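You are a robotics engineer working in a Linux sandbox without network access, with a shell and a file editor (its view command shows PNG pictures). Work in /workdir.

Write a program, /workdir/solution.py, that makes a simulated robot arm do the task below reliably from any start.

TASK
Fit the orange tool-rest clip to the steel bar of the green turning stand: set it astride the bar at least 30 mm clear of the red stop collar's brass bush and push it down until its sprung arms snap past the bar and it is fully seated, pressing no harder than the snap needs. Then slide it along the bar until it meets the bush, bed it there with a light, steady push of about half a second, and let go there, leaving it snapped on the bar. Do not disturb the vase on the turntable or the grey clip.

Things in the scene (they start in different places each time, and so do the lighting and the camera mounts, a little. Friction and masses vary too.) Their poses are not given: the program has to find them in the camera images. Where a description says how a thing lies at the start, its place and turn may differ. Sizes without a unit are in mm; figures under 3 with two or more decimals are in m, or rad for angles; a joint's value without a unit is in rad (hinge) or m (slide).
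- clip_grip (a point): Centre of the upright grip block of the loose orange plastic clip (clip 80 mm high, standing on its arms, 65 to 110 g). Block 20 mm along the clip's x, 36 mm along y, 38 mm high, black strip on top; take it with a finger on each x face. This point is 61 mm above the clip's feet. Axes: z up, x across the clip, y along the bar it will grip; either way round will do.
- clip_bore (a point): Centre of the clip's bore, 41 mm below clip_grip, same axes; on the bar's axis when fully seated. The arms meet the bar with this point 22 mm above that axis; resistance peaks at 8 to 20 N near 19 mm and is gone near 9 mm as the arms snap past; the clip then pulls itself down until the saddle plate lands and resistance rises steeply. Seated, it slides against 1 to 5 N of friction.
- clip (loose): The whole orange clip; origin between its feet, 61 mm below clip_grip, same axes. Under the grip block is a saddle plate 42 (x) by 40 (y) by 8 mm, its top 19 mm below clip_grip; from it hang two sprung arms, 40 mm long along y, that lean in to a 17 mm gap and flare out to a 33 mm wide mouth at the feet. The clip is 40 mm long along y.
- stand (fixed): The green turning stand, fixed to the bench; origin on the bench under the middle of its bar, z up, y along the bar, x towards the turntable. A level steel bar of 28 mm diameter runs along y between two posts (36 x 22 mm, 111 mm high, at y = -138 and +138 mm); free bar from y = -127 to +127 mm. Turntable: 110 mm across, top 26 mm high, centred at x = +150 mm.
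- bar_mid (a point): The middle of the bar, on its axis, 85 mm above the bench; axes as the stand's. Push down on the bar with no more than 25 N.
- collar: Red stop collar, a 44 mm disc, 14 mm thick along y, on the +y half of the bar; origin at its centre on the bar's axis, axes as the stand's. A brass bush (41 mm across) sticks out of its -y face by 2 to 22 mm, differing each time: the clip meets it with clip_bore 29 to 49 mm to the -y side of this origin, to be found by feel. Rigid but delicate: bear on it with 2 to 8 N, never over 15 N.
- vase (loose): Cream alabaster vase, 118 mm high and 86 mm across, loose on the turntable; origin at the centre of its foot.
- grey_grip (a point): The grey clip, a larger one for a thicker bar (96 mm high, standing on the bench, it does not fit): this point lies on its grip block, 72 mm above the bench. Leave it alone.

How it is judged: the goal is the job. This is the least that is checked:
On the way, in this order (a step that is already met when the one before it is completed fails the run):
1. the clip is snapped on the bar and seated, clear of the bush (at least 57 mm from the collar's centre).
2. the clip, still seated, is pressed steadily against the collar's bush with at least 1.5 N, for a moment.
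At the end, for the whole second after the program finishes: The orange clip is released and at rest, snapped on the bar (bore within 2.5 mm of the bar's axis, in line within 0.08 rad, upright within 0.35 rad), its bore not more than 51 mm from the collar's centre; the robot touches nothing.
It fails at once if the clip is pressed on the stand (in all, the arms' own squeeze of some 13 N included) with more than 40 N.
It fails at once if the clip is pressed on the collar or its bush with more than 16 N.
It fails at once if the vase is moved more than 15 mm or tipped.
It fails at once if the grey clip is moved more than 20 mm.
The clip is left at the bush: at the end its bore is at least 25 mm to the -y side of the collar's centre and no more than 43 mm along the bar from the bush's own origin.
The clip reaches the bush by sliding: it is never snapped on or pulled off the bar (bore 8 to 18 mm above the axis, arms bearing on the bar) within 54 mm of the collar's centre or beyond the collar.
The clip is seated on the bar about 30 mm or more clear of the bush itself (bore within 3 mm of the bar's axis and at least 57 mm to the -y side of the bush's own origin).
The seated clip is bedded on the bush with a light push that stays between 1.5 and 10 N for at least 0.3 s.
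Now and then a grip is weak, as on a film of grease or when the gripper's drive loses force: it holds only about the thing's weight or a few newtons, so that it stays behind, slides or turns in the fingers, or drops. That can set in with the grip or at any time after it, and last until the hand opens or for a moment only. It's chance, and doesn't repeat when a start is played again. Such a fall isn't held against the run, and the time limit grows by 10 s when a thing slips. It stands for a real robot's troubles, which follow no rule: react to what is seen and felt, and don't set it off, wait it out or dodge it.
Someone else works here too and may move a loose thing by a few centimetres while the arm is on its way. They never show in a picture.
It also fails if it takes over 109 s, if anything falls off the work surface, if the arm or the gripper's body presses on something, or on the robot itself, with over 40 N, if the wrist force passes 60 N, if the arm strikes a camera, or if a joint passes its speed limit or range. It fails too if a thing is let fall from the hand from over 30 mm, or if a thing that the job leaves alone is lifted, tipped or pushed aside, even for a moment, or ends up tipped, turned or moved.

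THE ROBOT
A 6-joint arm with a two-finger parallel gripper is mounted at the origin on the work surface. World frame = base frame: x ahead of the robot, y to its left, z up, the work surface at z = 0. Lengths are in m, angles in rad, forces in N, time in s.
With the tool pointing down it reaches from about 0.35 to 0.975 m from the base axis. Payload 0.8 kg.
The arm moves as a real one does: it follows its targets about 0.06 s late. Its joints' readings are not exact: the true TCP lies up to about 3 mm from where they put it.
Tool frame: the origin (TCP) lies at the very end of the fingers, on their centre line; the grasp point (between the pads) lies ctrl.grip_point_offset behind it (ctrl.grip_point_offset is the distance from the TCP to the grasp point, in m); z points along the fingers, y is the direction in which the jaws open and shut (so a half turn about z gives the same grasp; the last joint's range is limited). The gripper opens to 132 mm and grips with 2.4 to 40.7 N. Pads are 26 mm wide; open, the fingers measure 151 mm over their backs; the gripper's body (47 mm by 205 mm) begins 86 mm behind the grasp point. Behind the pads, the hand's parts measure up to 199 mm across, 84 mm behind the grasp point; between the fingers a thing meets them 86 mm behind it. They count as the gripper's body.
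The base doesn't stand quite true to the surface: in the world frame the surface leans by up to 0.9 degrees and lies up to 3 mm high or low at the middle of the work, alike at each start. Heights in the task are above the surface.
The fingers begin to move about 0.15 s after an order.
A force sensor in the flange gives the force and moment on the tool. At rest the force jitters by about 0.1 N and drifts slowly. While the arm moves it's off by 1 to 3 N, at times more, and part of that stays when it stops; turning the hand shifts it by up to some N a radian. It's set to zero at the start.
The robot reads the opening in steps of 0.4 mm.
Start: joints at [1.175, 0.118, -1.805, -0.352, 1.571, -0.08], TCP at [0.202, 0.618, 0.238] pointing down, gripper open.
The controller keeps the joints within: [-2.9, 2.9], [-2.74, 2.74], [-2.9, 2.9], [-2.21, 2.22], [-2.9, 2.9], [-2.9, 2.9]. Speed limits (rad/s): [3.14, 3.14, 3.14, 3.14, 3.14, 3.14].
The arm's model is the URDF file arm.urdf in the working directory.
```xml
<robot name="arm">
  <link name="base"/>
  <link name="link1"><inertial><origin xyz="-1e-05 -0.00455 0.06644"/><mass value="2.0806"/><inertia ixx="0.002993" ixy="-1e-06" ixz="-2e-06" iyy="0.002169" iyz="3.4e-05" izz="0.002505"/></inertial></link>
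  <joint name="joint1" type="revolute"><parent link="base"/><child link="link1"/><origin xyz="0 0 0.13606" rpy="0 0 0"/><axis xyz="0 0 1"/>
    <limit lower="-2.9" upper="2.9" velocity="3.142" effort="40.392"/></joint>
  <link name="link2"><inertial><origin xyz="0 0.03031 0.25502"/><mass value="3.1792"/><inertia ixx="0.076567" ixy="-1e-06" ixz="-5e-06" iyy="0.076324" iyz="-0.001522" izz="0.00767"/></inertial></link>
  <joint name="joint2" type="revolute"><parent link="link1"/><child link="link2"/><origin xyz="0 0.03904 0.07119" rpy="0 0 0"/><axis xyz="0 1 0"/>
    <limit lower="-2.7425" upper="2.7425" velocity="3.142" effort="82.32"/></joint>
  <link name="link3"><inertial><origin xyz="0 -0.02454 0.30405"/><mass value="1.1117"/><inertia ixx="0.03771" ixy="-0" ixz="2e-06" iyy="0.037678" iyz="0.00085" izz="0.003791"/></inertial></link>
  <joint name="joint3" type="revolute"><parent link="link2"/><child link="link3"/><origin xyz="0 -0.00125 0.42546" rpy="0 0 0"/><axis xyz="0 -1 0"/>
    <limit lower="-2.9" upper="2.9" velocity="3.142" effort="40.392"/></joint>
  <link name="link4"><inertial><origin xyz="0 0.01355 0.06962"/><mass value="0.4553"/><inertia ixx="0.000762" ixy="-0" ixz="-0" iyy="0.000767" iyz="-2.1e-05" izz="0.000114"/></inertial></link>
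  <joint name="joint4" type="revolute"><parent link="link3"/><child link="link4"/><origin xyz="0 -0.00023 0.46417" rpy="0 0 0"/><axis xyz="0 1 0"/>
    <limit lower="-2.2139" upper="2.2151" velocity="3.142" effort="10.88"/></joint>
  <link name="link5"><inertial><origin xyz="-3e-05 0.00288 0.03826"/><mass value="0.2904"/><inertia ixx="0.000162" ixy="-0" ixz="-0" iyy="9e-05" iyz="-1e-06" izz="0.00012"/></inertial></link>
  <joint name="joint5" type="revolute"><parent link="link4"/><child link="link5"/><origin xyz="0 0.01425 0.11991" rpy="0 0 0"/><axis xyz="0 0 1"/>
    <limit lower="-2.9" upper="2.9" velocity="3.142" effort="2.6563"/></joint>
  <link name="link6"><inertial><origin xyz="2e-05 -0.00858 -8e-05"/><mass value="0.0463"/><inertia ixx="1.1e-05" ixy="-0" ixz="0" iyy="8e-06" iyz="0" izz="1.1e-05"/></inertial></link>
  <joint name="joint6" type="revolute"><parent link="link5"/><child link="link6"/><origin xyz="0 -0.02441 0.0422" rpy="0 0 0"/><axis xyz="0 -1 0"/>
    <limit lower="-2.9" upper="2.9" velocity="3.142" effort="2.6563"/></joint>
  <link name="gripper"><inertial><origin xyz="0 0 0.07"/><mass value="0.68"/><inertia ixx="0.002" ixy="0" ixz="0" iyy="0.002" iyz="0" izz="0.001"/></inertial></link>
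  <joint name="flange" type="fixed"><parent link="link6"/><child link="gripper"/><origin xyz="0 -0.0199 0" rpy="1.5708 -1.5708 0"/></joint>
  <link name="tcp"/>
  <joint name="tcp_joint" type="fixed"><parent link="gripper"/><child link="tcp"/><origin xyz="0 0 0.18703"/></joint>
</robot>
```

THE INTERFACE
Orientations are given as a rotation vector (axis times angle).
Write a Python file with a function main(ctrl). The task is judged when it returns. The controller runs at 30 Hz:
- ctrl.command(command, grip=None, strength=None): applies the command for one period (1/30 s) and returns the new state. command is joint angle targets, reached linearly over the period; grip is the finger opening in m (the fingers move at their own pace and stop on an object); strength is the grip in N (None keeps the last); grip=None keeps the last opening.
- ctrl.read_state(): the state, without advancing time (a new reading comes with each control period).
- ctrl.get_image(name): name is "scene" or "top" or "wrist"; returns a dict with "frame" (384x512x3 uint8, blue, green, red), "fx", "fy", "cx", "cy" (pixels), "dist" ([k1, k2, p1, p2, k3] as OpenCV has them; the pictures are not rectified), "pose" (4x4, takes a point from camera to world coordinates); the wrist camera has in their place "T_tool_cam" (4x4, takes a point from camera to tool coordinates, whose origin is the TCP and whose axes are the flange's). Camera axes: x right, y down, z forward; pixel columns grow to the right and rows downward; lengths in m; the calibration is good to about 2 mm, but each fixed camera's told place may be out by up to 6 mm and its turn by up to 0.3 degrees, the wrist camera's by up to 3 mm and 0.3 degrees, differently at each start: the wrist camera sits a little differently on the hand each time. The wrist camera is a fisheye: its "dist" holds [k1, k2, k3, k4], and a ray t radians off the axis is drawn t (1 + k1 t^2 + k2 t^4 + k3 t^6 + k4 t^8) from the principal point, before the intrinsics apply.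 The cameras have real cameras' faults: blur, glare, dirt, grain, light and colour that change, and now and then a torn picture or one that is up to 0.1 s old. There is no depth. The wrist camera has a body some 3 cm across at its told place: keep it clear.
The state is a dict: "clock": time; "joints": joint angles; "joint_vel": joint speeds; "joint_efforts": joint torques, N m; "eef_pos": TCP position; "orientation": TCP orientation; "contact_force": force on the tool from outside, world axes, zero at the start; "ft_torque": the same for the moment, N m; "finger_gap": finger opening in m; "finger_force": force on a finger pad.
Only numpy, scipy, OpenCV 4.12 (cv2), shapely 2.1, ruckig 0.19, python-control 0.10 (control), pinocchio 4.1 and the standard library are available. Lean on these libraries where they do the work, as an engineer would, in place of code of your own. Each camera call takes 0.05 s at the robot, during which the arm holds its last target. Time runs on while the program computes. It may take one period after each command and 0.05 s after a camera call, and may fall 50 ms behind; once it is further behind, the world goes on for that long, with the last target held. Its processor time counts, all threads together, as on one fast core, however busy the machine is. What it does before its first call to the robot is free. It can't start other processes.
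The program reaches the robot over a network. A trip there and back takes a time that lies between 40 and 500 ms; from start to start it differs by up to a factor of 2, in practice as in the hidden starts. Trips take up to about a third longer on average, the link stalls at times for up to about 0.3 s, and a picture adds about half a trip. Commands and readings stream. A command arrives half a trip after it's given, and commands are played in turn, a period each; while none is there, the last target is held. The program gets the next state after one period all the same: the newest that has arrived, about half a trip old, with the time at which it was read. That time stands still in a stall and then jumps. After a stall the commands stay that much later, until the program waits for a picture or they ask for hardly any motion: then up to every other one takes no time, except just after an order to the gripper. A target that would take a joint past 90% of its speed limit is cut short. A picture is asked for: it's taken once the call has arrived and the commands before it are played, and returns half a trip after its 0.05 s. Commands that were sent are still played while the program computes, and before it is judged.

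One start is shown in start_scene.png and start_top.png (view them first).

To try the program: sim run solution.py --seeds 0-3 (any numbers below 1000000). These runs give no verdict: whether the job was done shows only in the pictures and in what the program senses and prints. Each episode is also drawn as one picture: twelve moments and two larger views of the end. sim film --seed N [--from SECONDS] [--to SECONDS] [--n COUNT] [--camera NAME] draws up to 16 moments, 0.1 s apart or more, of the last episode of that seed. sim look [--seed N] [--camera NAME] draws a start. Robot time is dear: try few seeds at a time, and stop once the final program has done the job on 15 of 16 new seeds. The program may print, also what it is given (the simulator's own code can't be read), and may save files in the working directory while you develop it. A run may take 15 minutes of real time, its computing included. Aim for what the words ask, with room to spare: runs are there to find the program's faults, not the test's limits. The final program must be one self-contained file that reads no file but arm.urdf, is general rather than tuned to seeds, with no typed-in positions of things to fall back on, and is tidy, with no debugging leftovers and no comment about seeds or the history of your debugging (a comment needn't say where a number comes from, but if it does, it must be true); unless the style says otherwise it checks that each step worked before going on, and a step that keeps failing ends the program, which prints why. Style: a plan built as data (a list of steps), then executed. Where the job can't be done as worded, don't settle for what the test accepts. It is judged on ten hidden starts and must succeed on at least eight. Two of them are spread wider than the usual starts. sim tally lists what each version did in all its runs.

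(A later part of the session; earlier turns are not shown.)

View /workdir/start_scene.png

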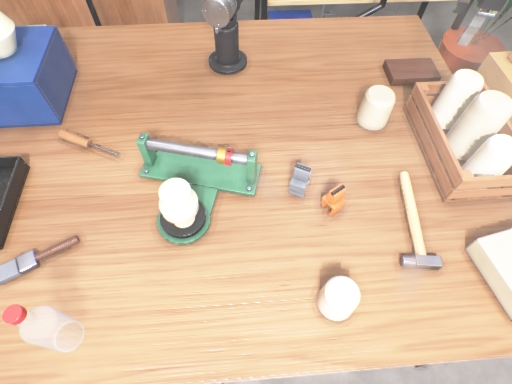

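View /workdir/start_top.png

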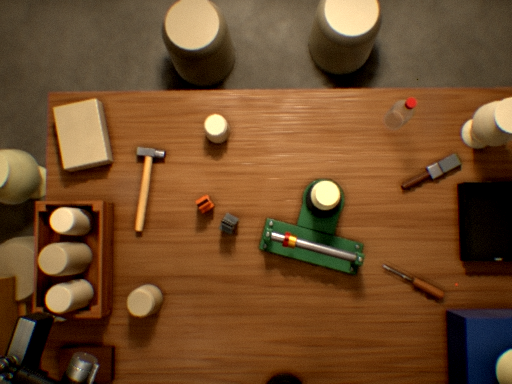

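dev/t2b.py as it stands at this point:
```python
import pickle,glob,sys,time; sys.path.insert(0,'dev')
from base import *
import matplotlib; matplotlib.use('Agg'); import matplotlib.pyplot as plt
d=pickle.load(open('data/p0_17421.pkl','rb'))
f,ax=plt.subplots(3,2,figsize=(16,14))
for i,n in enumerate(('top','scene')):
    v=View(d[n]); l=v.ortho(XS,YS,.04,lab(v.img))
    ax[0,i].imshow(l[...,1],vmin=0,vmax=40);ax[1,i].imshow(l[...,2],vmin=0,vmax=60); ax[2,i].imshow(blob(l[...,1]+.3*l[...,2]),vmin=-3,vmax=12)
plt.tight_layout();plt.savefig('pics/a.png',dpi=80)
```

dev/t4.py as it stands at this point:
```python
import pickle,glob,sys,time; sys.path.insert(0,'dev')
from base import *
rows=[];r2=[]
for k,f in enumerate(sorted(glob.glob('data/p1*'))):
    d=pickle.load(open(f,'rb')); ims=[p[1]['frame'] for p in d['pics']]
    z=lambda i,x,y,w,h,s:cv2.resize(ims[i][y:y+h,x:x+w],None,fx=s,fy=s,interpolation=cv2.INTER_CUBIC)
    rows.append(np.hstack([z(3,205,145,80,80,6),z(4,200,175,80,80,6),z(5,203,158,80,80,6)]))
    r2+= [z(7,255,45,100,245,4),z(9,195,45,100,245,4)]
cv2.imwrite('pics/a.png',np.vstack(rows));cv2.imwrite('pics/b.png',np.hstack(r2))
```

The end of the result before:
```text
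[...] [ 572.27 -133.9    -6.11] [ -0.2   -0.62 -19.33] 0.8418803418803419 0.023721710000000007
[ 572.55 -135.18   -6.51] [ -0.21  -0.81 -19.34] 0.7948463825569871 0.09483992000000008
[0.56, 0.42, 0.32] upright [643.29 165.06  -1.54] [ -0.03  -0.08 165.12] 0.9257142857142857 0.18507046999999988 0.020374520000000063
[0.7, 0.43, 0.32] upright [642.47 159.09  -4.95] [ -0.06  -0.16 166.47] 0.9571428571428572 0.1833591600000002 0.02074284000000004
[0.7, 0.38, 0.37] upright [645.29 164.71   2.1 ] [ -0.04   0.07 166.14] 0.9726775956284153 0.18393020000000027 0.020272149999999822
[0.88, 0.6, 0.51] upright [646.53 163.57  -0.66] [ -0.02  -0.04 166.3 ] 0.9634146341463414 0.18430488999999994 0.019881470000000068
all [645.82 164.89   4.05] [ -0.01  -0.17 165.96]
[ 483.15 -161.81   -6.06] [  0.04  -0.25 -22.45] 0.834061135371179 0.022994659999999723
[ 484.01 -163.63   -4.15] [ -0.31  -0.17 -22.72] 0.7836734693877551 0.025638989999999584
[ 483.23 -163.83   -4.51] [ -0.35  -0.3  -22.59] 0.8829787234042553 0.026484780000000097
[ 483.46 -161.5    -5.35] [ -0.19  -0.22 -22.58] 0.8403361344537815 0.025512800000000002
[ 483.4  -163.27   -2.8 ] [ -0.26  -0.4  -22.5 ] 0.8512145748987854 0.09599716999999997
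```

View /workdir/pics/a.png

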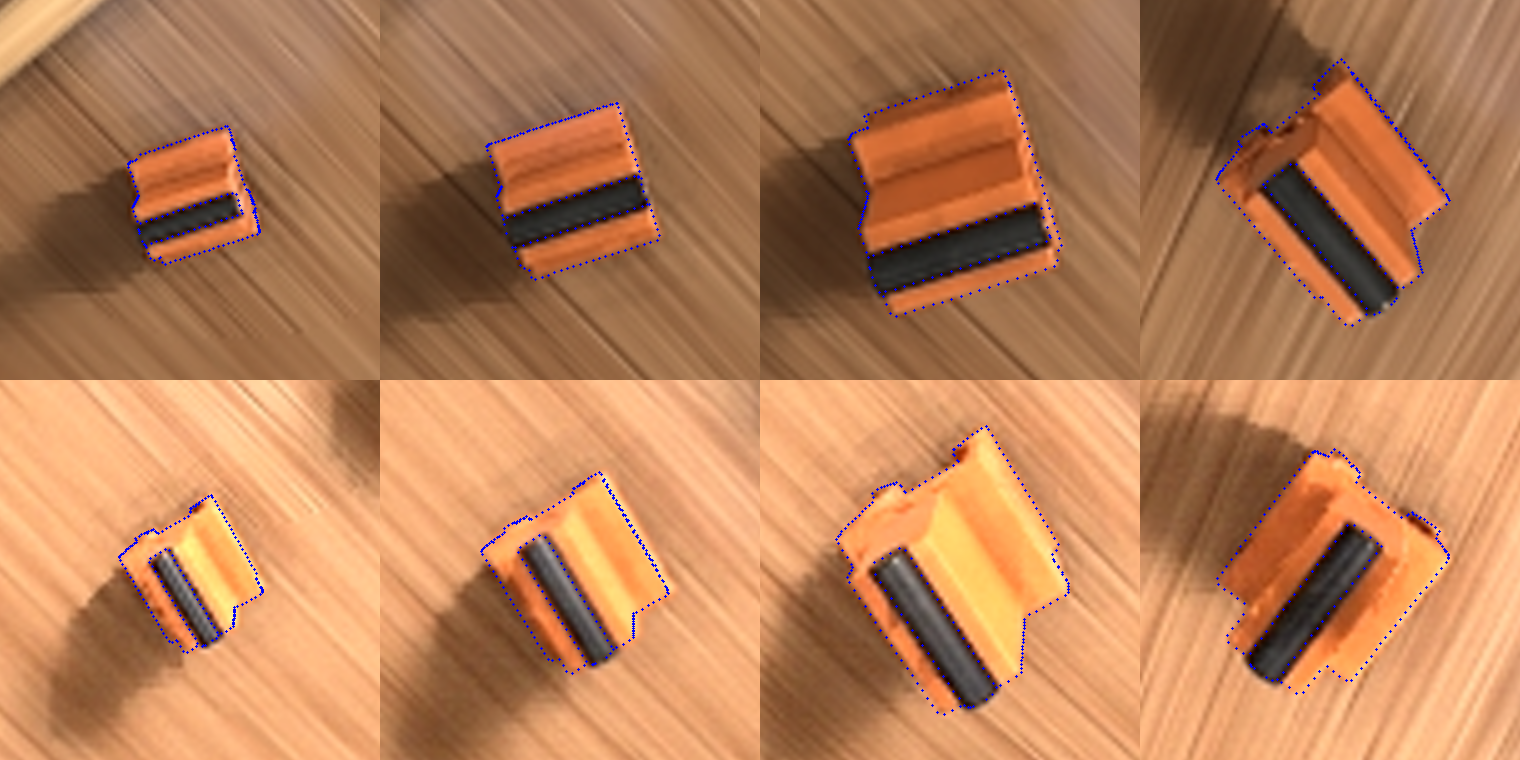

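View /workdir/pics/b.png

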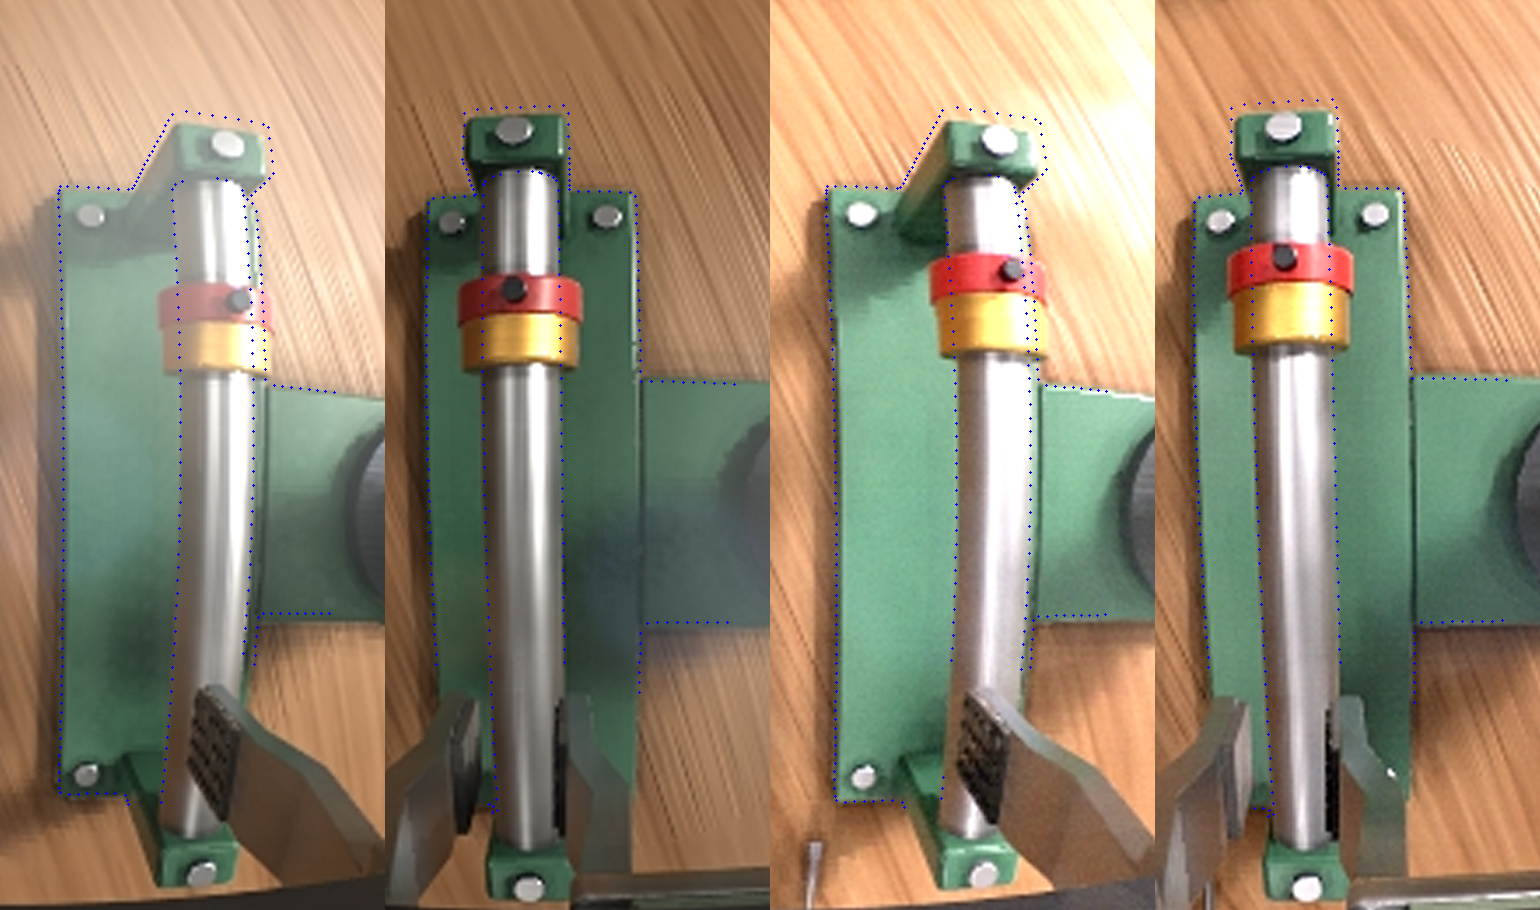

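```bash
cd /workdir; sed -i 's/(12, 111)/(12, 105)/' dev/vis.py; cat > dev/arm.py <<'E'

from collections import deque
from ruckig import InputParameter, Ruckig, Synchronization, Trajectory
# ---------------------------------------------------------------- the arm
PERIOD = 1 / 30
DOWN = pose(rotvec=(np.pi, 0, 0))


class StepFailed(Exception):
    """A step did not work; the plan says where to go on from."""


class Arm:
    """Cartesian motion, pictures and readings on top of the joint controller."""

    def __init__(self, ctrl):
        self.model = pin.buildModelFromUrdf("arm.urdf")
        self.data = self.model.createData()
        self.frame = self.model.getFrameId("tcp")
        self.ctrl = ctrl
        self.readings = deque([ctrl.read_state()], maxlen=90)
        self.joints = np.array(self.state["joints"])
        self.target = self.forward(self.joints)

    @property
    def state(self):
        return self.readings[-1]

    @property
    def clock(self):
        return self.state["clock"]

    @property
    def tool(self):
        return self.forward(np.array(self.state["joints"]))

    def recent(self, key, seconds):
        return np.array([s[key] for s in self.readings if s["clock"] >= self.clock - seconds])

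    def force(self, seconds=0.1):
        return self.recent("contact_force", seconds).mean(axis=0)

    def forward(self, joints):
        pin.framesForwardKinematics(self.model, self.data, joints)
        return self.data.oMf[self.frame].homogeneous.copy()

    def inverse(self, T, joints):
        for _ in range(30):
            now = self.forward(joints)
            error = np.r_[T[:3, 3] - now[:3, 3], pin.log3(T[:3, :3] @ now[:3, :3].T)]
            if np.abs(error).max() < 1e-7:
                if np.all(np.abs(joints) < self.model.upperPositionLimit - 0.04):
                    return joints
                break
            J = pin.computeFrameJacobian(
                self.model, self.data, joints, self.frame, pin.LOCAL_WORLD_ALIGNED)
            joints = joints + np.linalg.solve(J.T @ J + 1e-6 * np.eye(6), J.T @ error)
        raise StepFailed("the pose is out of the arm's reach")

    def command(self, target=None, **gripper):
        """Send one period's target; None holds the last one."""
        if target is not None:
            self.joints, self.target = self.inverse(target, self.joints), target
        state = self.ctrl.command(self.joints, **gripper)
        if state["clock"] > self.clock:
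            self.readings.append(state)

    @staticmethod
    def coordinates(T):
        """Position and yaw, pitch, roll; yaw is unwrapped to suit the last joint's range."""
        yaw, pitch, roll = Rotation.from_matrix((T @ DOWN)[:3, :3]).as_euler("ZYX")
        bearing = np.arctan2(T[1, 3], T[0, 3])
        return [*T[:3, 3], bearing + (yaw - bearing + np.pi) % (2 * np.pi) - np.pi, pitch, roll]

    def line(self, start, goal, speed):
        """Jerk-limited straight path, one pose per period."""
        request, path = InputParameter(6), Trajectory(6)
        request.synchronization = Synchronization.Phase
        request.current_position = self.coordinates(start)
        request.target_position = self.coordinates(goal)
        request.max_velocity = [speed] * 3 + [1.3, 0.8, 0.8]
        request.max_acceleration = [0.5] * 3 + [2.5] * 3
        request.max_jerk = [1.5] * 3 + [8] * 3
        Ruckig(6).calculate(request, path)
        poses = []
        for t in np.arange(0, path.duration + PERIOD, PERIOD):
            p = path.at_time(min(t, path.duration))[0]
            poses.append(pose(p[:3], Rotation.from_euler("ZYX", p[3:]).as_rotvec()) @ DOWN)
        return poses

    def move(self, goal, speed=0.35):
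        for target in self.line(self.target, goal, speed):
            self.command(target)

    def hold(self, seconds):
        until = self.clock + seconds
        while self.clock < until:
            self.command()

    def settle(self):
        """Wait until the readings show the arm at rest at its target."""
        until = self.clock + 2.5
        while self.clock < until:
            self.command()
            track = self.recent("eef_pos", 0.2)
            arrived = np.linalg.norm(track[-1] - self.target[:3, 3]) < 3 * MM
            if arrived and len(track) > 3 and np.ptp(track, axis=0).max() < 0.25 * MM:
                return

    def look(self, camera="wrist"):
        image = self.ctrl.get_image(camera)
        self.command()
        return View(image, self.tool, self.state["finger_gap"])
E
cat > dev/log.py <<'E'

import pickle as _pk, traceback as _tb
_main = main
TAG = ['']
class _Spy:
    def __init__(s, c): s.c = c; s.log = []; s.pics = []; s.grip_point_offset = c.grip_point_offset; s.name = None
    def __getattr__(s, k): return getattr(s.c, k)
    def command(s, q, **k):
        st = s.c.command(q, **k); s.log.append(dict(st, qc=np.array(q), k=k, tag=TAG[0]))
        if len(s.log) % 30 == 0 and s.name:
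            with open(s.name, 'ab') as f: _pk.dump(('log', s.log[-30:]), f)
        return st
    def get_image(s, n):
        im = s.c.get_image(n)
        if s.name is None:
            s.name = '/workdir/data/r_%06d.pkl' % (int(abs(np.array(im['pose'])[0, 3]) * 1e7) % 1000000); open(s.name, 'wb').close(); print('LOG', s.name)
        with open(s.name, 'ab') as f: _pk.dump(('pic', (n, im, len(s.log), TAG[0])), f)
        return im
def main(ctrl):
    s = _Spy(ctrl)
    try: _main(s)
    finally:
        with open(s.name, 'ab') as f: _pk.dump(('log', s.log[len(s.log) // 30 * 30:]), f)
E
cat > dev/p2.py <<'E'
def main(ctrl):
    cv2.setNumThreads(1); np.set_printoptions(precision=2,suppress=True,linewidth=200)
    sh=lambda T:(T[:3,3]*1e3,Rotation.from_matrix(T[:3,:3]).as_euler('xyz',degrees=True))
    A=Arm(ctrl); top=A.look('top'); A.look('scene')
    st,c=((.486,-.156,-.42),(.646,.164,0)) if abs(top.eye[0]-.4741)<.001 else ((.588,-.057,.35),(.465,.111,0))
    S=pose((st[0],st[1],0),(0,0,st[2])); Q=pose(rotvec=(0,0,np.pi/2))@DOWN
    A.command(grip=.056)
    A.move(pose((0,0,.04))@A.target)
    vs=[]
    for p in((-.08,-.04,.2),(0.07,-.07,.2),(0,-.07,.15)):
        A.move(S@pose(p)@Q); A.settle(); vs.append(A.look()); T,a=fit_pose(STAND,S,vs[-1:],(.02,.02,.005,.01,.01,.1),.005,(10,6,4,3,2,2)); print(A.clock,*sh(T),a)
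    S,a=fit_pose(STAND,T,vs,(.02,.02,.005,.01,.01,.1),.005); print(*sh(S),a)
    ys=np.arange(0,127,.5); P=np.array([[(22*np.sin(t),y,85+22*np.cos(t)) for y in ys] for t in (-.7,-.5,.5,.7)])*MM
    red=vs[-1].sample(vs[-1].lab,apply(S,P))[...,1].mean(0); cy=ys[np.convolve(red,np.ones(28),'same').argmax()]*MM; print('collar',cy)
    A.move(pose((0,0,.03))@A.target)
    A.move(pose((c[0],c[1]-.04,.17),(0,0,1.57))@DOWN); A.settle(); v=A.look()
    s,r,C=match_clip(v,c,.05,['upright']); C,a=fit_pose(CLIP,C,[v],(.01,.01,.003,.003,.003,.2),.002); print(s,*sh(C),a)
    if (C@Q)[:2,0]@(.5,1)<0: C=C@pose(rotvec=(0,0,np.pi))
    A.move(C@pose((0,0,.125))@Q); A.settle(); v2=A.look()
    print(*sh(fit_pose(CLIP,C,[v2],(.01,.01,.005,.003,.003,.2),.002)[0]))
    C,a=fit_pose(CLIP,C,[v,v2],(.01,.01,.005,.003,.003,.2),.002); print(*sh(C),a)
    TAG[0]='grasp'
    A.move(C@pose((0,0,.047))@Q,.08); A.settle(); v=A.look(); print(*sh(fit_pose(CLIP,C,[v],(.01,.01,.005,.003,.003,.2),.002)[0]))
    A.command(grip=0,strength=40); A.hold(1.2); print(A.state['finger_gap'],A.state['finger_force'])
    H=inv(A.tool)@C; print('H',*sh(H))
    A.move(pose((0,0,.135))@A.target,.2)
    H0=inv(pose((0,0,.047))@Q)
    over=S@pose((0,cy-.088,.065+.045)); A.move(pose((0,0,.025))@over@inv(H0)); A.move(over@inv(H0)); A.settle(); v=A.look()
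    C,a=fit_pose(CLIP,v.tool@H0,[v],(.003,.003,.003,.02,.003,.003),.0015); print('H',*sh(inv(v.tool)@C),a)
    S2,a=fit_pose(STAND,S,[v],(.003,.001,.001,.001,.001,.003),.005,(3,2,2)); print('S',*sh(S2),a)
    H=H0.copy(); H[:3,3]=(inv(v.tool)@C)[:3,3]
    u=np.array([0,cy-.088,.029]); tgt=lambda:S@pose(u+(0,0,.065))@inv(H)
    A.move(tgt(),.03); A.settle(); A.hold(.4); f0=A.force(.4); F=lambda t=.1:S[:3,:3].T@(A.force(t)-f0)
    with open(ctrl.name,'ab') as f:_pk.dump(('x',dict(S=S,H=H,f0=f0,cy=cy)),f)
    TAG[0]='snap'
    while u[2]>-.012:
        f=F(); z=(inv(S)@A.tool@H)[2,3]-.065
        if f[2]>23 or (z<.006 and f[2]>4): break
        u[2]-=(.005 if u[2]>.005 else .002)*PERIOD; u[0]+=np.clip(f[0]*.0002,-.002,.002)*PERIOD; A.command(tgt())
    TAG[0]='seat';A.hold(1)
    for _ in range(45):
        f=F(); u[[0,2]]+=np.clip(f[[0,2]]*.00015,-.002,.002)*PERIOD; A.command(tgt())
    v=A.look(); C,a=fit_pose(CLIP,v.tool@H,[v],(.003,.003,.003,.02,.003,.003),.0015); print('onbar',*sh(inv(S)@C),a)
    TAG[0]='slide'; fr=[]
    while u[1]<cy-.02:
        f=F(.2)
        if u[1]<cy-.053: fr.append(f[1])
        elif f[1]<np.mean(fr[-30:])-3: break
        if f[1]<-11:break
        u[1]+=(.010 if u[1]<cy-.058 else .003)*PERIOD; u[[0,2]]+=np.clip(f[[0,2]]*.0001,-.002,.002)*PERIOD; A.command(tgt())
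    TAG[0]='bed';A.hold(2.5); v=A.look(); C,a=fit_pose(CLIP,v.tool@H,[v],(.003,.003,.003,.02,.003,.003),.0015); print('onbar',*sh(inv(S)@C),a)
    TAG[0]='rel';A.command(grip=.056);A.hold(1); A.look(); A.move(pose((0,0,.06))@A.target);A.settle();A.look()
E
cat dev/vis.py dev/arm.py dev/p2.py dev/log.py > dev/probe2.py; sim run dev/probe2.py --seeds 0-1
```

```text
seed 0: ran (56.91 s, 0.14 s of it while the program computed)
  peaks (forces smoothed over 0.04 s; joint_speed as a share of its limit): {'wrist_N': 8.71, 'joint_speed': 0.51}
  printed:
    LOG /workdir/data/r_740875.pkl
    6.35 [ 483.41 -163.29   -4.39] [  0.    -0.12 -22.62] 0.8865546218487395
    9.2083 [ 483.01 -161.42   -6.02] [ -0.26  -0.76 -22.38] 0.7956204379562044
    11.5 [ 483.44 -161.97   -4.38] [ -0.29  -0.29 -22.54] 0.924187725631769
    [ 483.35 -162.7    -3.38] [  0.01  -0.44 -22.54] 0.8794416243654822
    collar 0.08600000000000001
    0.6314389705657959 [645.42 164.4   -0.37] [ -0.05  -0.04 166.76] 0.9629629629629629
    [644.69 164.26  -1.48] [  0.06   0.04 -14.7 ]
    [645.06 164.54  -0.27] [  0.11   0.08 -14.09] 0.9630681818181818
    [644.79 163.89  -1.38] [  0.07   0.07 -12.63]
    0.02002 39.97990429401398
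    H [-0.65  0.05 47.16] [179.93  -0.01  90.05]
    H [-0.9   1.14 46.12] [179.53   0.03  89.99] 0.9457364341085271
    S [ 483.38 -162.54   -4.13] [  0.01  -0.43 -22.47] 0.7542857142857143
    onbar [ 1.48 -1.55 68.62] [-0.28 -0.33 -0.  ] 0.7538461538461538
    onbar [-0.38 38.92 71.72] [-0.54 -0.07 -0.08] 0.5483870967741935
seed 1: ran (68.88 s, 0.13 s of it while the program computed)
  peaks (forces smoothed over 0.04 s; joint_speed as a share of its limit): {'wrist_N': 10.78, 'joint_speed': 0.52}
  printed:
    LOG /workdir/data/r_556081.pkl
    7.0667 [593.57 -67.18  -3.51] [-0.33 -0.39 20.1 ] 0.8888888888888888
    10.65 [592.38 -65.81  -4.5 ] [-0.09 -0.82 20.11] 0.8587360594795539
    13.9417 [592.73 -66.29  -3.23] [-0.29 -0.56 20.17] 0.8786764705882353
    [593.12 -66.66  -2.76] [-0.19 -0.66 20.15] 0.8783958602846055
    collar 0.0635
    0.9003264904022217 [467.39 115.06   0.52] [-0.02 -0.01 65.79] 1.0
    [468.53 118.65  -0.33] [   0.01    0.03 -113.45]
    [468.92 116.85   7.59] [   0.08    0.02 -112.99] 0.75
    [468.14 118.55  -1.33] [   0.04    0.02 -113.63]
    0.02002 39.98439610004425
    H [-0.36 -0.16 47.13] [179.94  -0.04  90.02]
    H [-1.15 -1.35 52.01] [-179.98   -0.13   89.99] 0.8559322033898306
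    S [592.88 -66.74  -2.98] [-0.2  -0.67 20.16] 0.8232323232323232
    onbar [  1.88 -27.62  67.37] [-0.37 -0.24 -0.23] 0.6363636363636364
    onbar [-0.7  26.41 70.72] [-1.44  0.28 -0.27] 0.4793388429752066
seed 0 drawn, picture: /workdir/pics/film_7_0.png
seed 1 drawn, picture: /workdir/pics/film_7_1.png
2 run
```

```bash
cd /workdir; cat dev/vis.py dev/arm.py > dev/lib.py; cat > dev/load.py <<'E'
import pickle,numpy as np,pinocchio as pin
M=pin.buildModelFromUrdf('/workdir/arm.urdf');D=M.createData();FR=M.getFrameId('tcp')
def fk(q):
    pin.framesForwardKinematics(M,D,np.array(q));return D.oMf[FR].homogeneous.copy()
def load(f):
    d=dict(log=[],pic=[],x=[])
    with open(f,'rb') as h:
        while 1:
            try:k,v=pickle.load(h)
            except EOFError:break
            d[k].extend(v) if k=='log' else d[k].append(v)
    return d
def views(S,d):
    L=d['log'];return [(n,tag,S.View(im,fk(L[min(i,len(L)-1)]['joints']),L[min(i,len(L)-1)]['finger_gap'])) for n,im,i,tag in d['pic']]
E
cat > dev/t6.py <<'E'
import sys; sys.path.insert(0,'dev')
from load import *; import lib as S,cv2; from lib import *
import matplotlib; matplotlib.use('Agg'); import matplotlib.pyplot as plt
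fig,ax=plt.subplots(5,2,figsize=(20,15),sharex='col'); rows=[]
for k,f in enumerate(('740875','556081')):
    d=load(f'data/r_{f}.pkl');x=d['x'][0];L=[l for l in d['log'] if l['tag'] not in('','grasp')][:-50]
    t=np.array([l['clock'] for l in L]);g=lambda k:np.array([l[k] for l in L])
    P=np.array([(inv(x['S'])@fk(l['joints'])@x['H']@pose((0,0,.02)))[:3,3] for l in L])*1e3-(0,0,85)
    C=np.array([(inv(x['S'])@fk(l['qc'])@x['H']@pose((0,0,.02)))[:3,3] for l in L])*1e3-(0,0,85)
    F=(g('contact_force')-x['f0'])@x['S'][:3,:3]; Q=(g('ft_torque')-g('ft_torque')[:5].mean(0))@x['S'][:3,:3]
    ax[0,k].plot(t,P);ax[1,k].plot(t,P-C);ax[1,k].set_ylim(-8,6);ax[2,k].plot(t,F);ax[3,k].plot(t,Q);ax[4,k].plot(t,g('joints')-g('qc'));ax[4,k].legend('123456');ax[4,k].set_ylim(-.02,.02)
    for a in ax[:,k]:
        a.grid()
        for i in range(1,len(L)):
            if L[i]['tag']!=L[i-1]['tag']:a.axvline(t[i],c='k')
    rows.append(np.hstack([cv2.resize(p[1]['frame'][150:290,210:270],None,fx=4.5,fy=4.5,interpolation=cv2.INTER_CUBIC) for p in d['pic'][-6:]]))
plt.tight_layout();plt.savefig('pics/a.png',dpi=85);cv2.imwrite('pics/b.png',np.vstack(rows))
E
python3 dev/t6.py
```

View /workdir/pics/a.png

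View /workdir/pics/b.png

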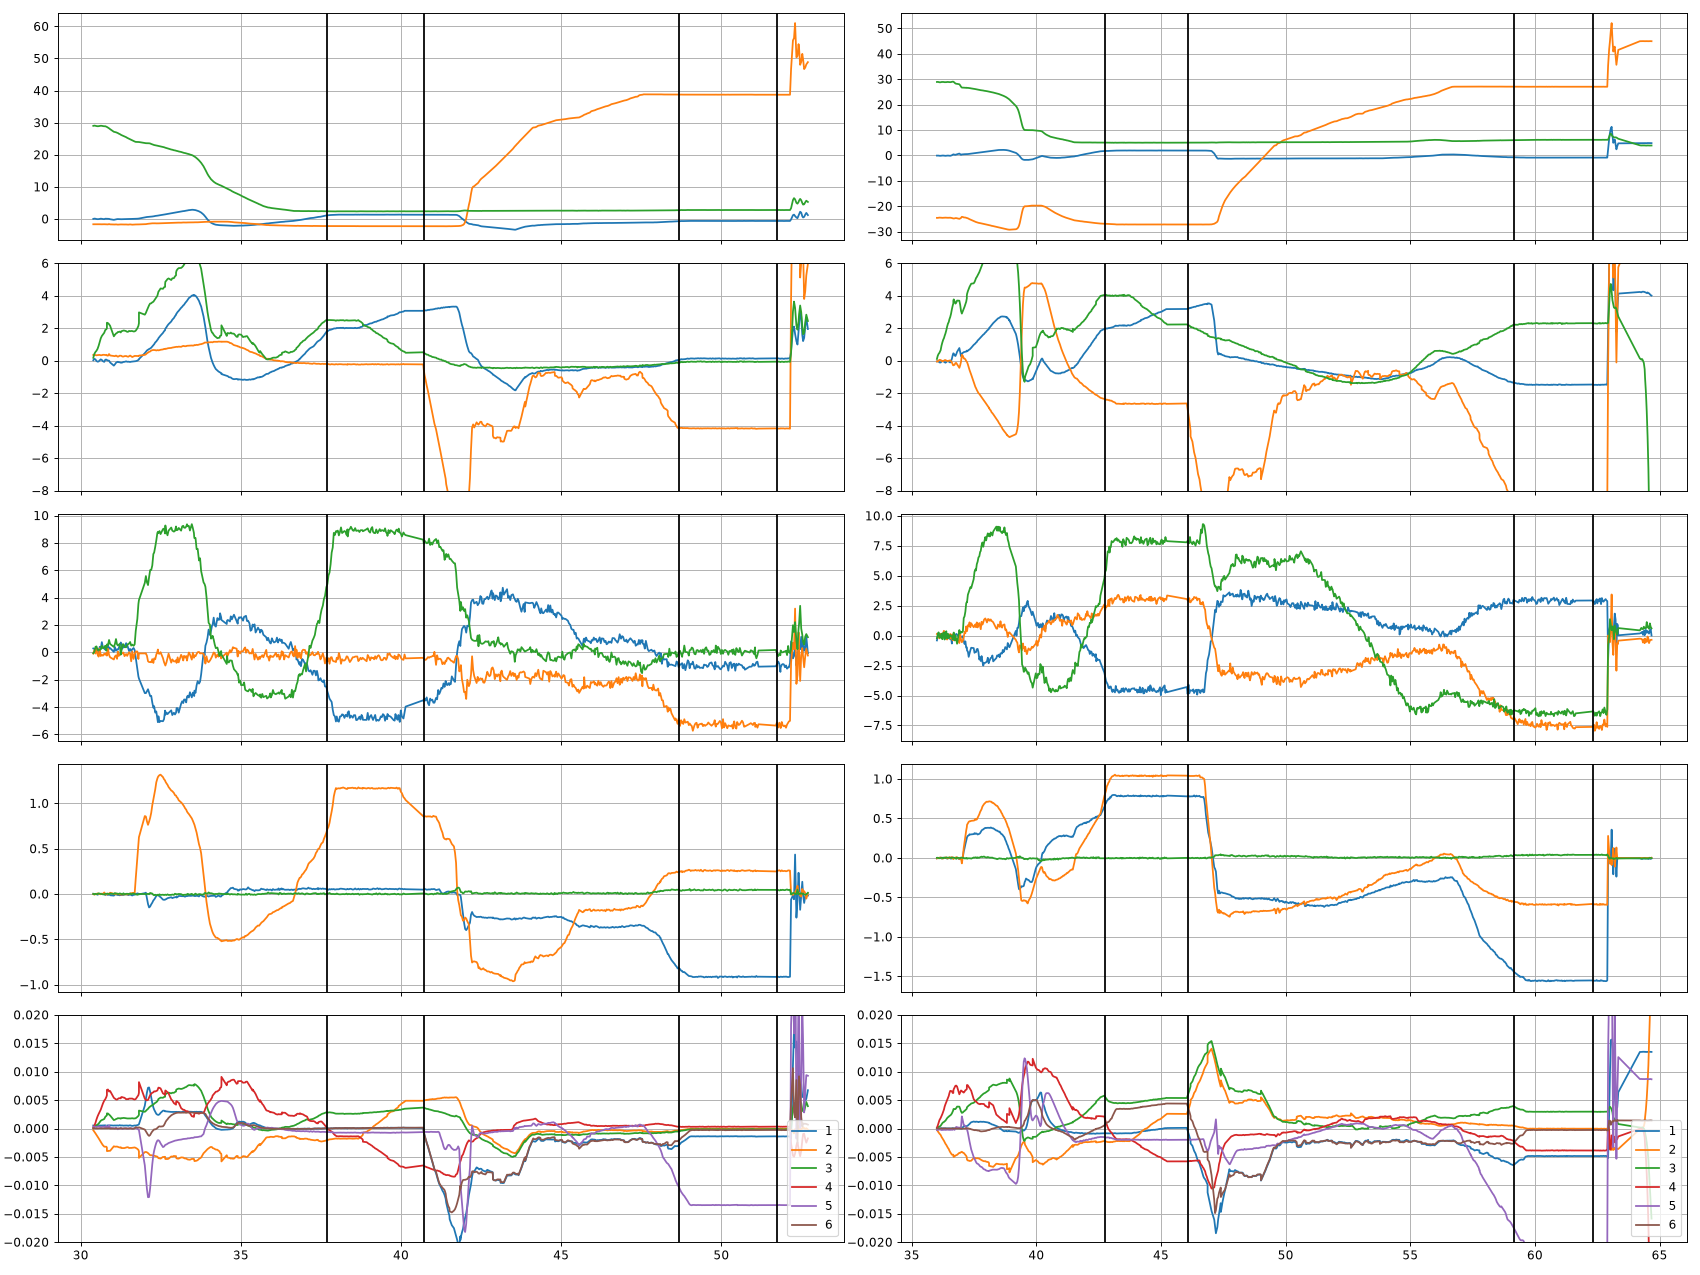

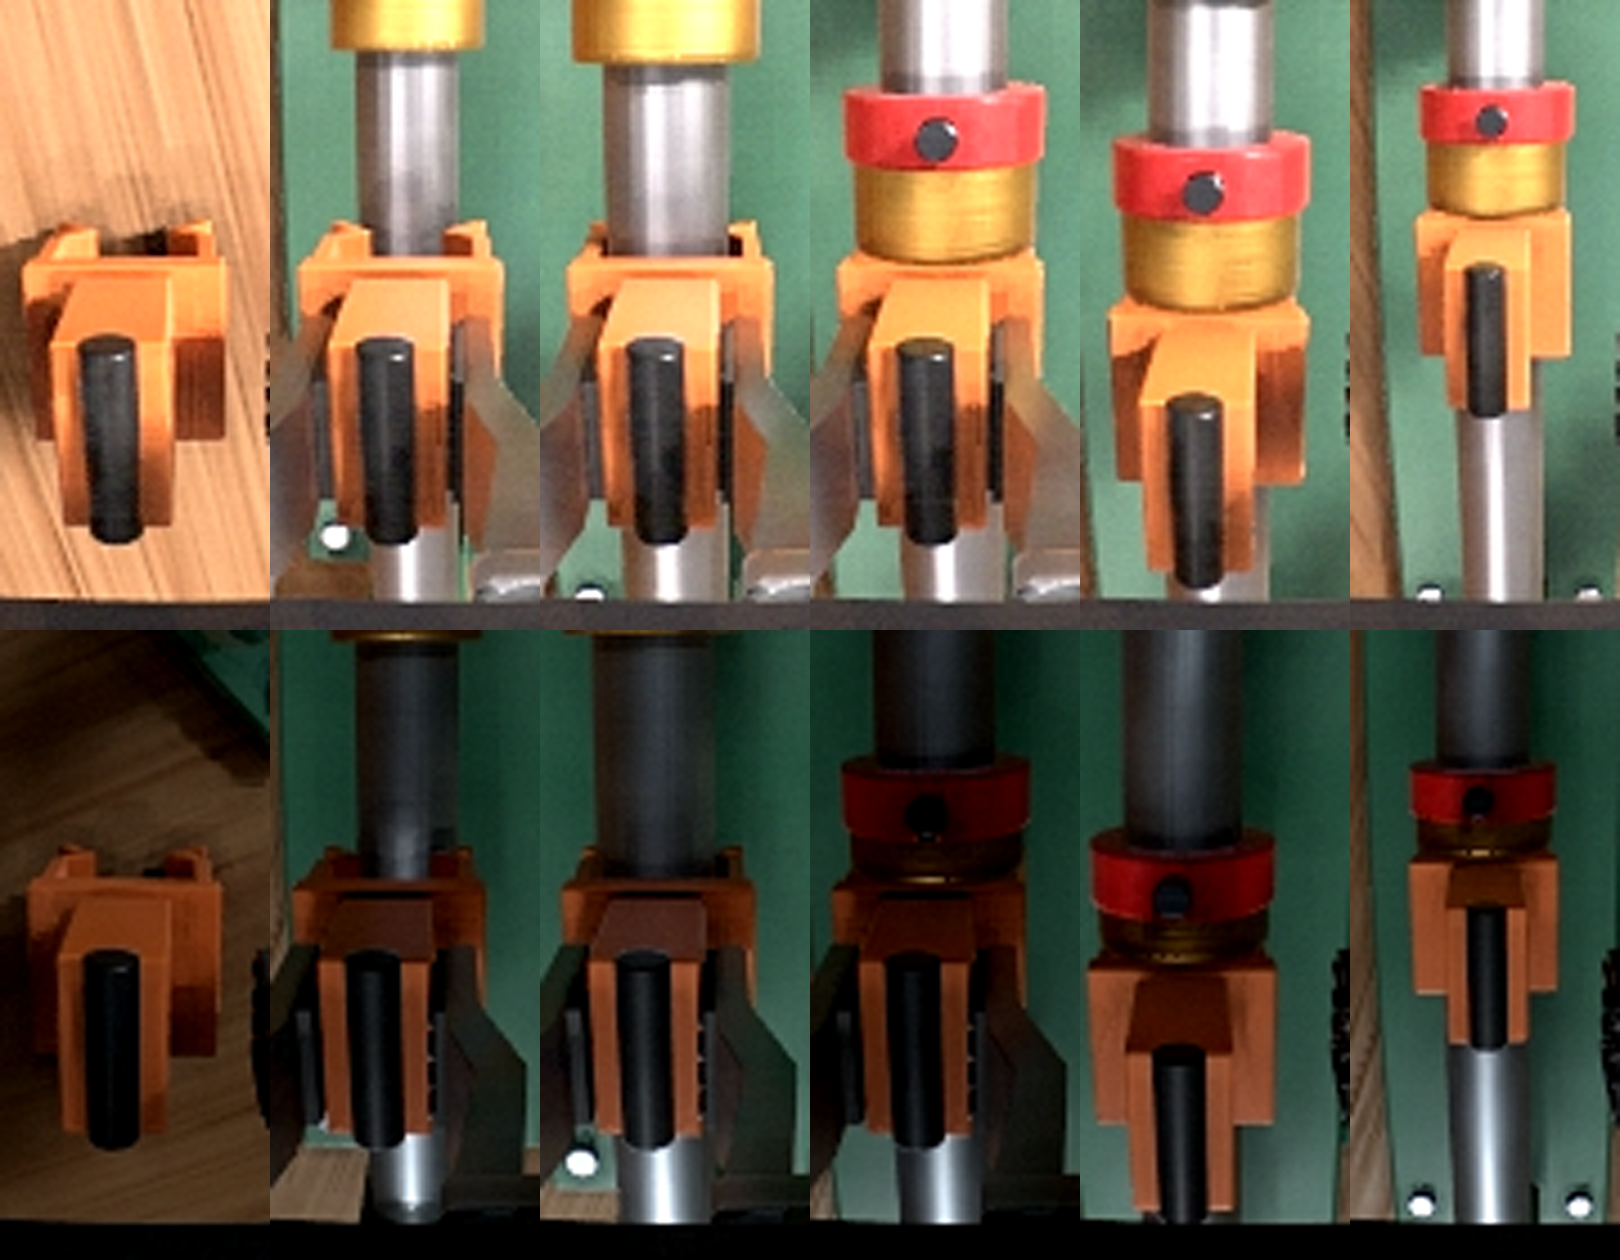

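```bash
cd /workdir; cat > dev/t7.py <<'E'
import sys; sys.path.insert(0,'dev')
from load import *; import lib as S,cv2; from lib import *
import matplotlib; matplotlib.use('Agg'); import matplotlib.pyplot as plt
fig,ax=plt.subplots(5,2,figsize=(20,15),sharex='col'); rows=[]
for k,f in enumerate(('740875','556081')):
    d=load(f'data/r_{f}.pkl');x=d['x'][0];L=[l for l in d['log'] if l['tag'] not in('','grasp')][:-50]
    t=np.array([l['clock'] for l in L]);g=lambda k:np.array([l[k] for l in L])
    tau=g('joint_efforts')-np.array([pin.computeGeneralizedGravity(M,D,q).copy() for q in g('joints')])
    F=g('contact_force')-x['f0']
    ext=np.array([pin.computeFrameJacobian(M,D,q,FR,pin.LOCAL_WORLD_ALIGNED).T@np.r_[f,np.cross((0,0,-.025),f)] for q,f in zip(g('joints'),F)])
    e=g('qc')-g('joints')
    for j in range(5):
        ax[j,k].plot(t,tau[:,j],t,-ext[:,j],t,e[:,j]*[400,800,400,100,100][j]);ax[j,k].grid();ax[j,k].set_ylim(np.array([-1,1])*[10,14,10,4,3][j])
    print(np.histogram(np.diff(t),bins=[-1,.001,.02,.04,.06,.1,.2,2])[0])
plt.tight_layout();plt.savefig('pics/a.png',dpi=85)
E
python3 dev/t7.py
```

View /workdir/pics/a.png

```text
[ 34  54 473  46  20  11   2]
[ 56  54 608  37  17  18   4]
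```

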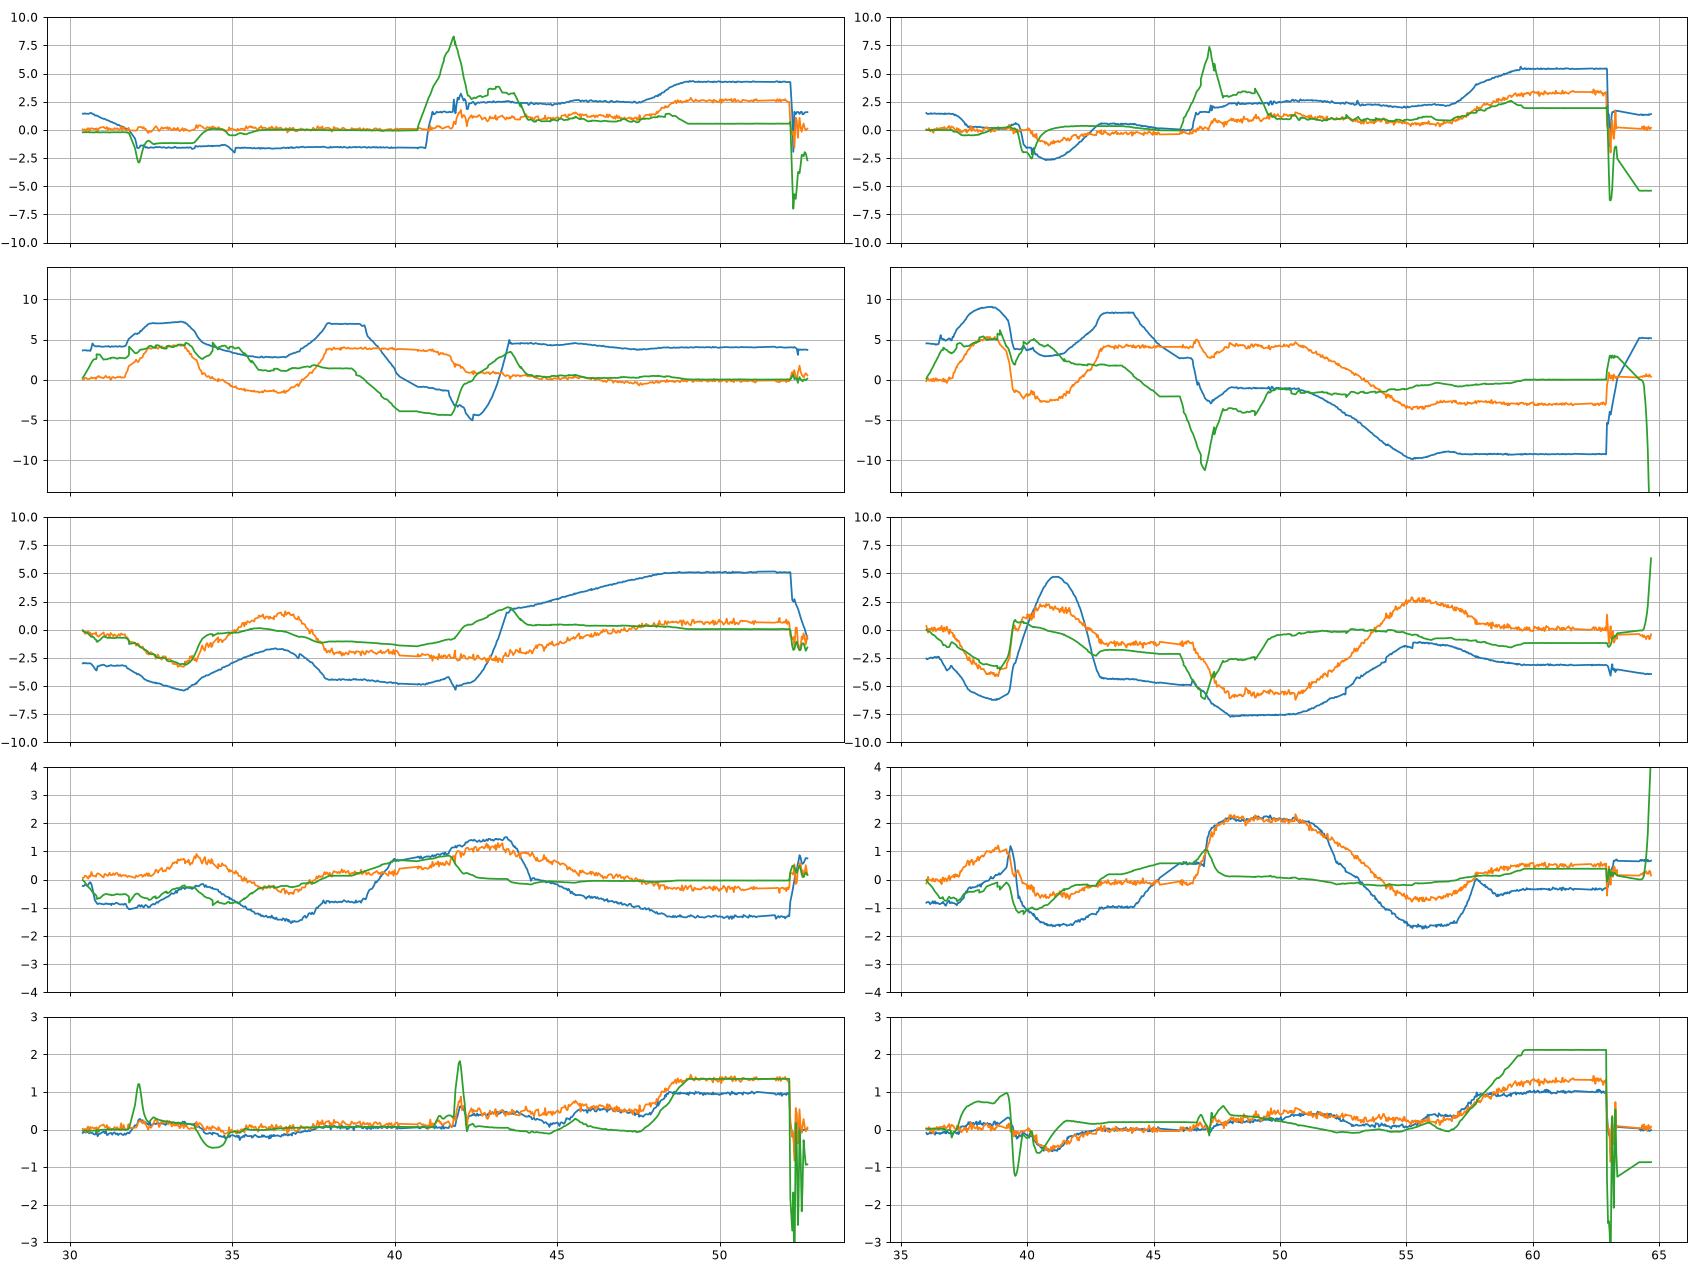

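```bash
cd /workdir; cat > dev/t8.py <<'E'
import sys,pickle; sys.path.insert(0,'dev')
from load import *; import cv2
ims=[]
for f in('data/p1_660_162.pkl','data/p1_600_327.pkl'):
    d=pickle.load(open(f,'rb')); ims+=[d['pics'][3][1]['frame'][130:250,180:300]]
d=load('data/r_556081.pkl'); ims+=[d['pic'][i][1]['frame'][150:270,180:300] for i in(6,-1)]
c=lambda n,x,y:cv2.resize(cv2.imread(f'looks/{n}.png')[y-30:y+30,x-30:x+30],None,fx=2,fy=2)
ims+=[c('top_0',218,182),c('top_9',205,253),c('top_11',224,238),c('top_18',198,202),c('top_6',171,208),c('scene_0',314,220),c('scene_6',362,187),c('scene_21',317,168)]
def fs(im):
    b,g,r=cv2.split(cv2.GaussianBlur(im.astype(np.float32),(0,0),.8)); lab=cv2.cvtColor(cv2.merge([b,g,r])/255,cv2.COLOR_BGR2Lab)
    return [(r-.5*g-.5*b)/(r+20)**.7,(r-b)/(r+20)**.7,(r-.25*g-.75*b)/(r+20)**.5,lab[...,1]+.5*lab[...,2]]
out=[np.hstack(ims)]
for k in range(4):
    out.append(np.hstack([cv2.applyColorMap(np.clip(fs(i)[k]/max(np.median(fs(i)[k]),.3*fs(i)[k].max())*128,0,255).astype(np.uint8),cv2.COLORMAP_TURBO) for i in ims]))
cv2.imwrite('pics/a.png',cv2.resize(np.vstack(out),None,fx=1.3,fy=1.3))
E
python3 dev/t8.py
```

View /workdir/pics/a.png

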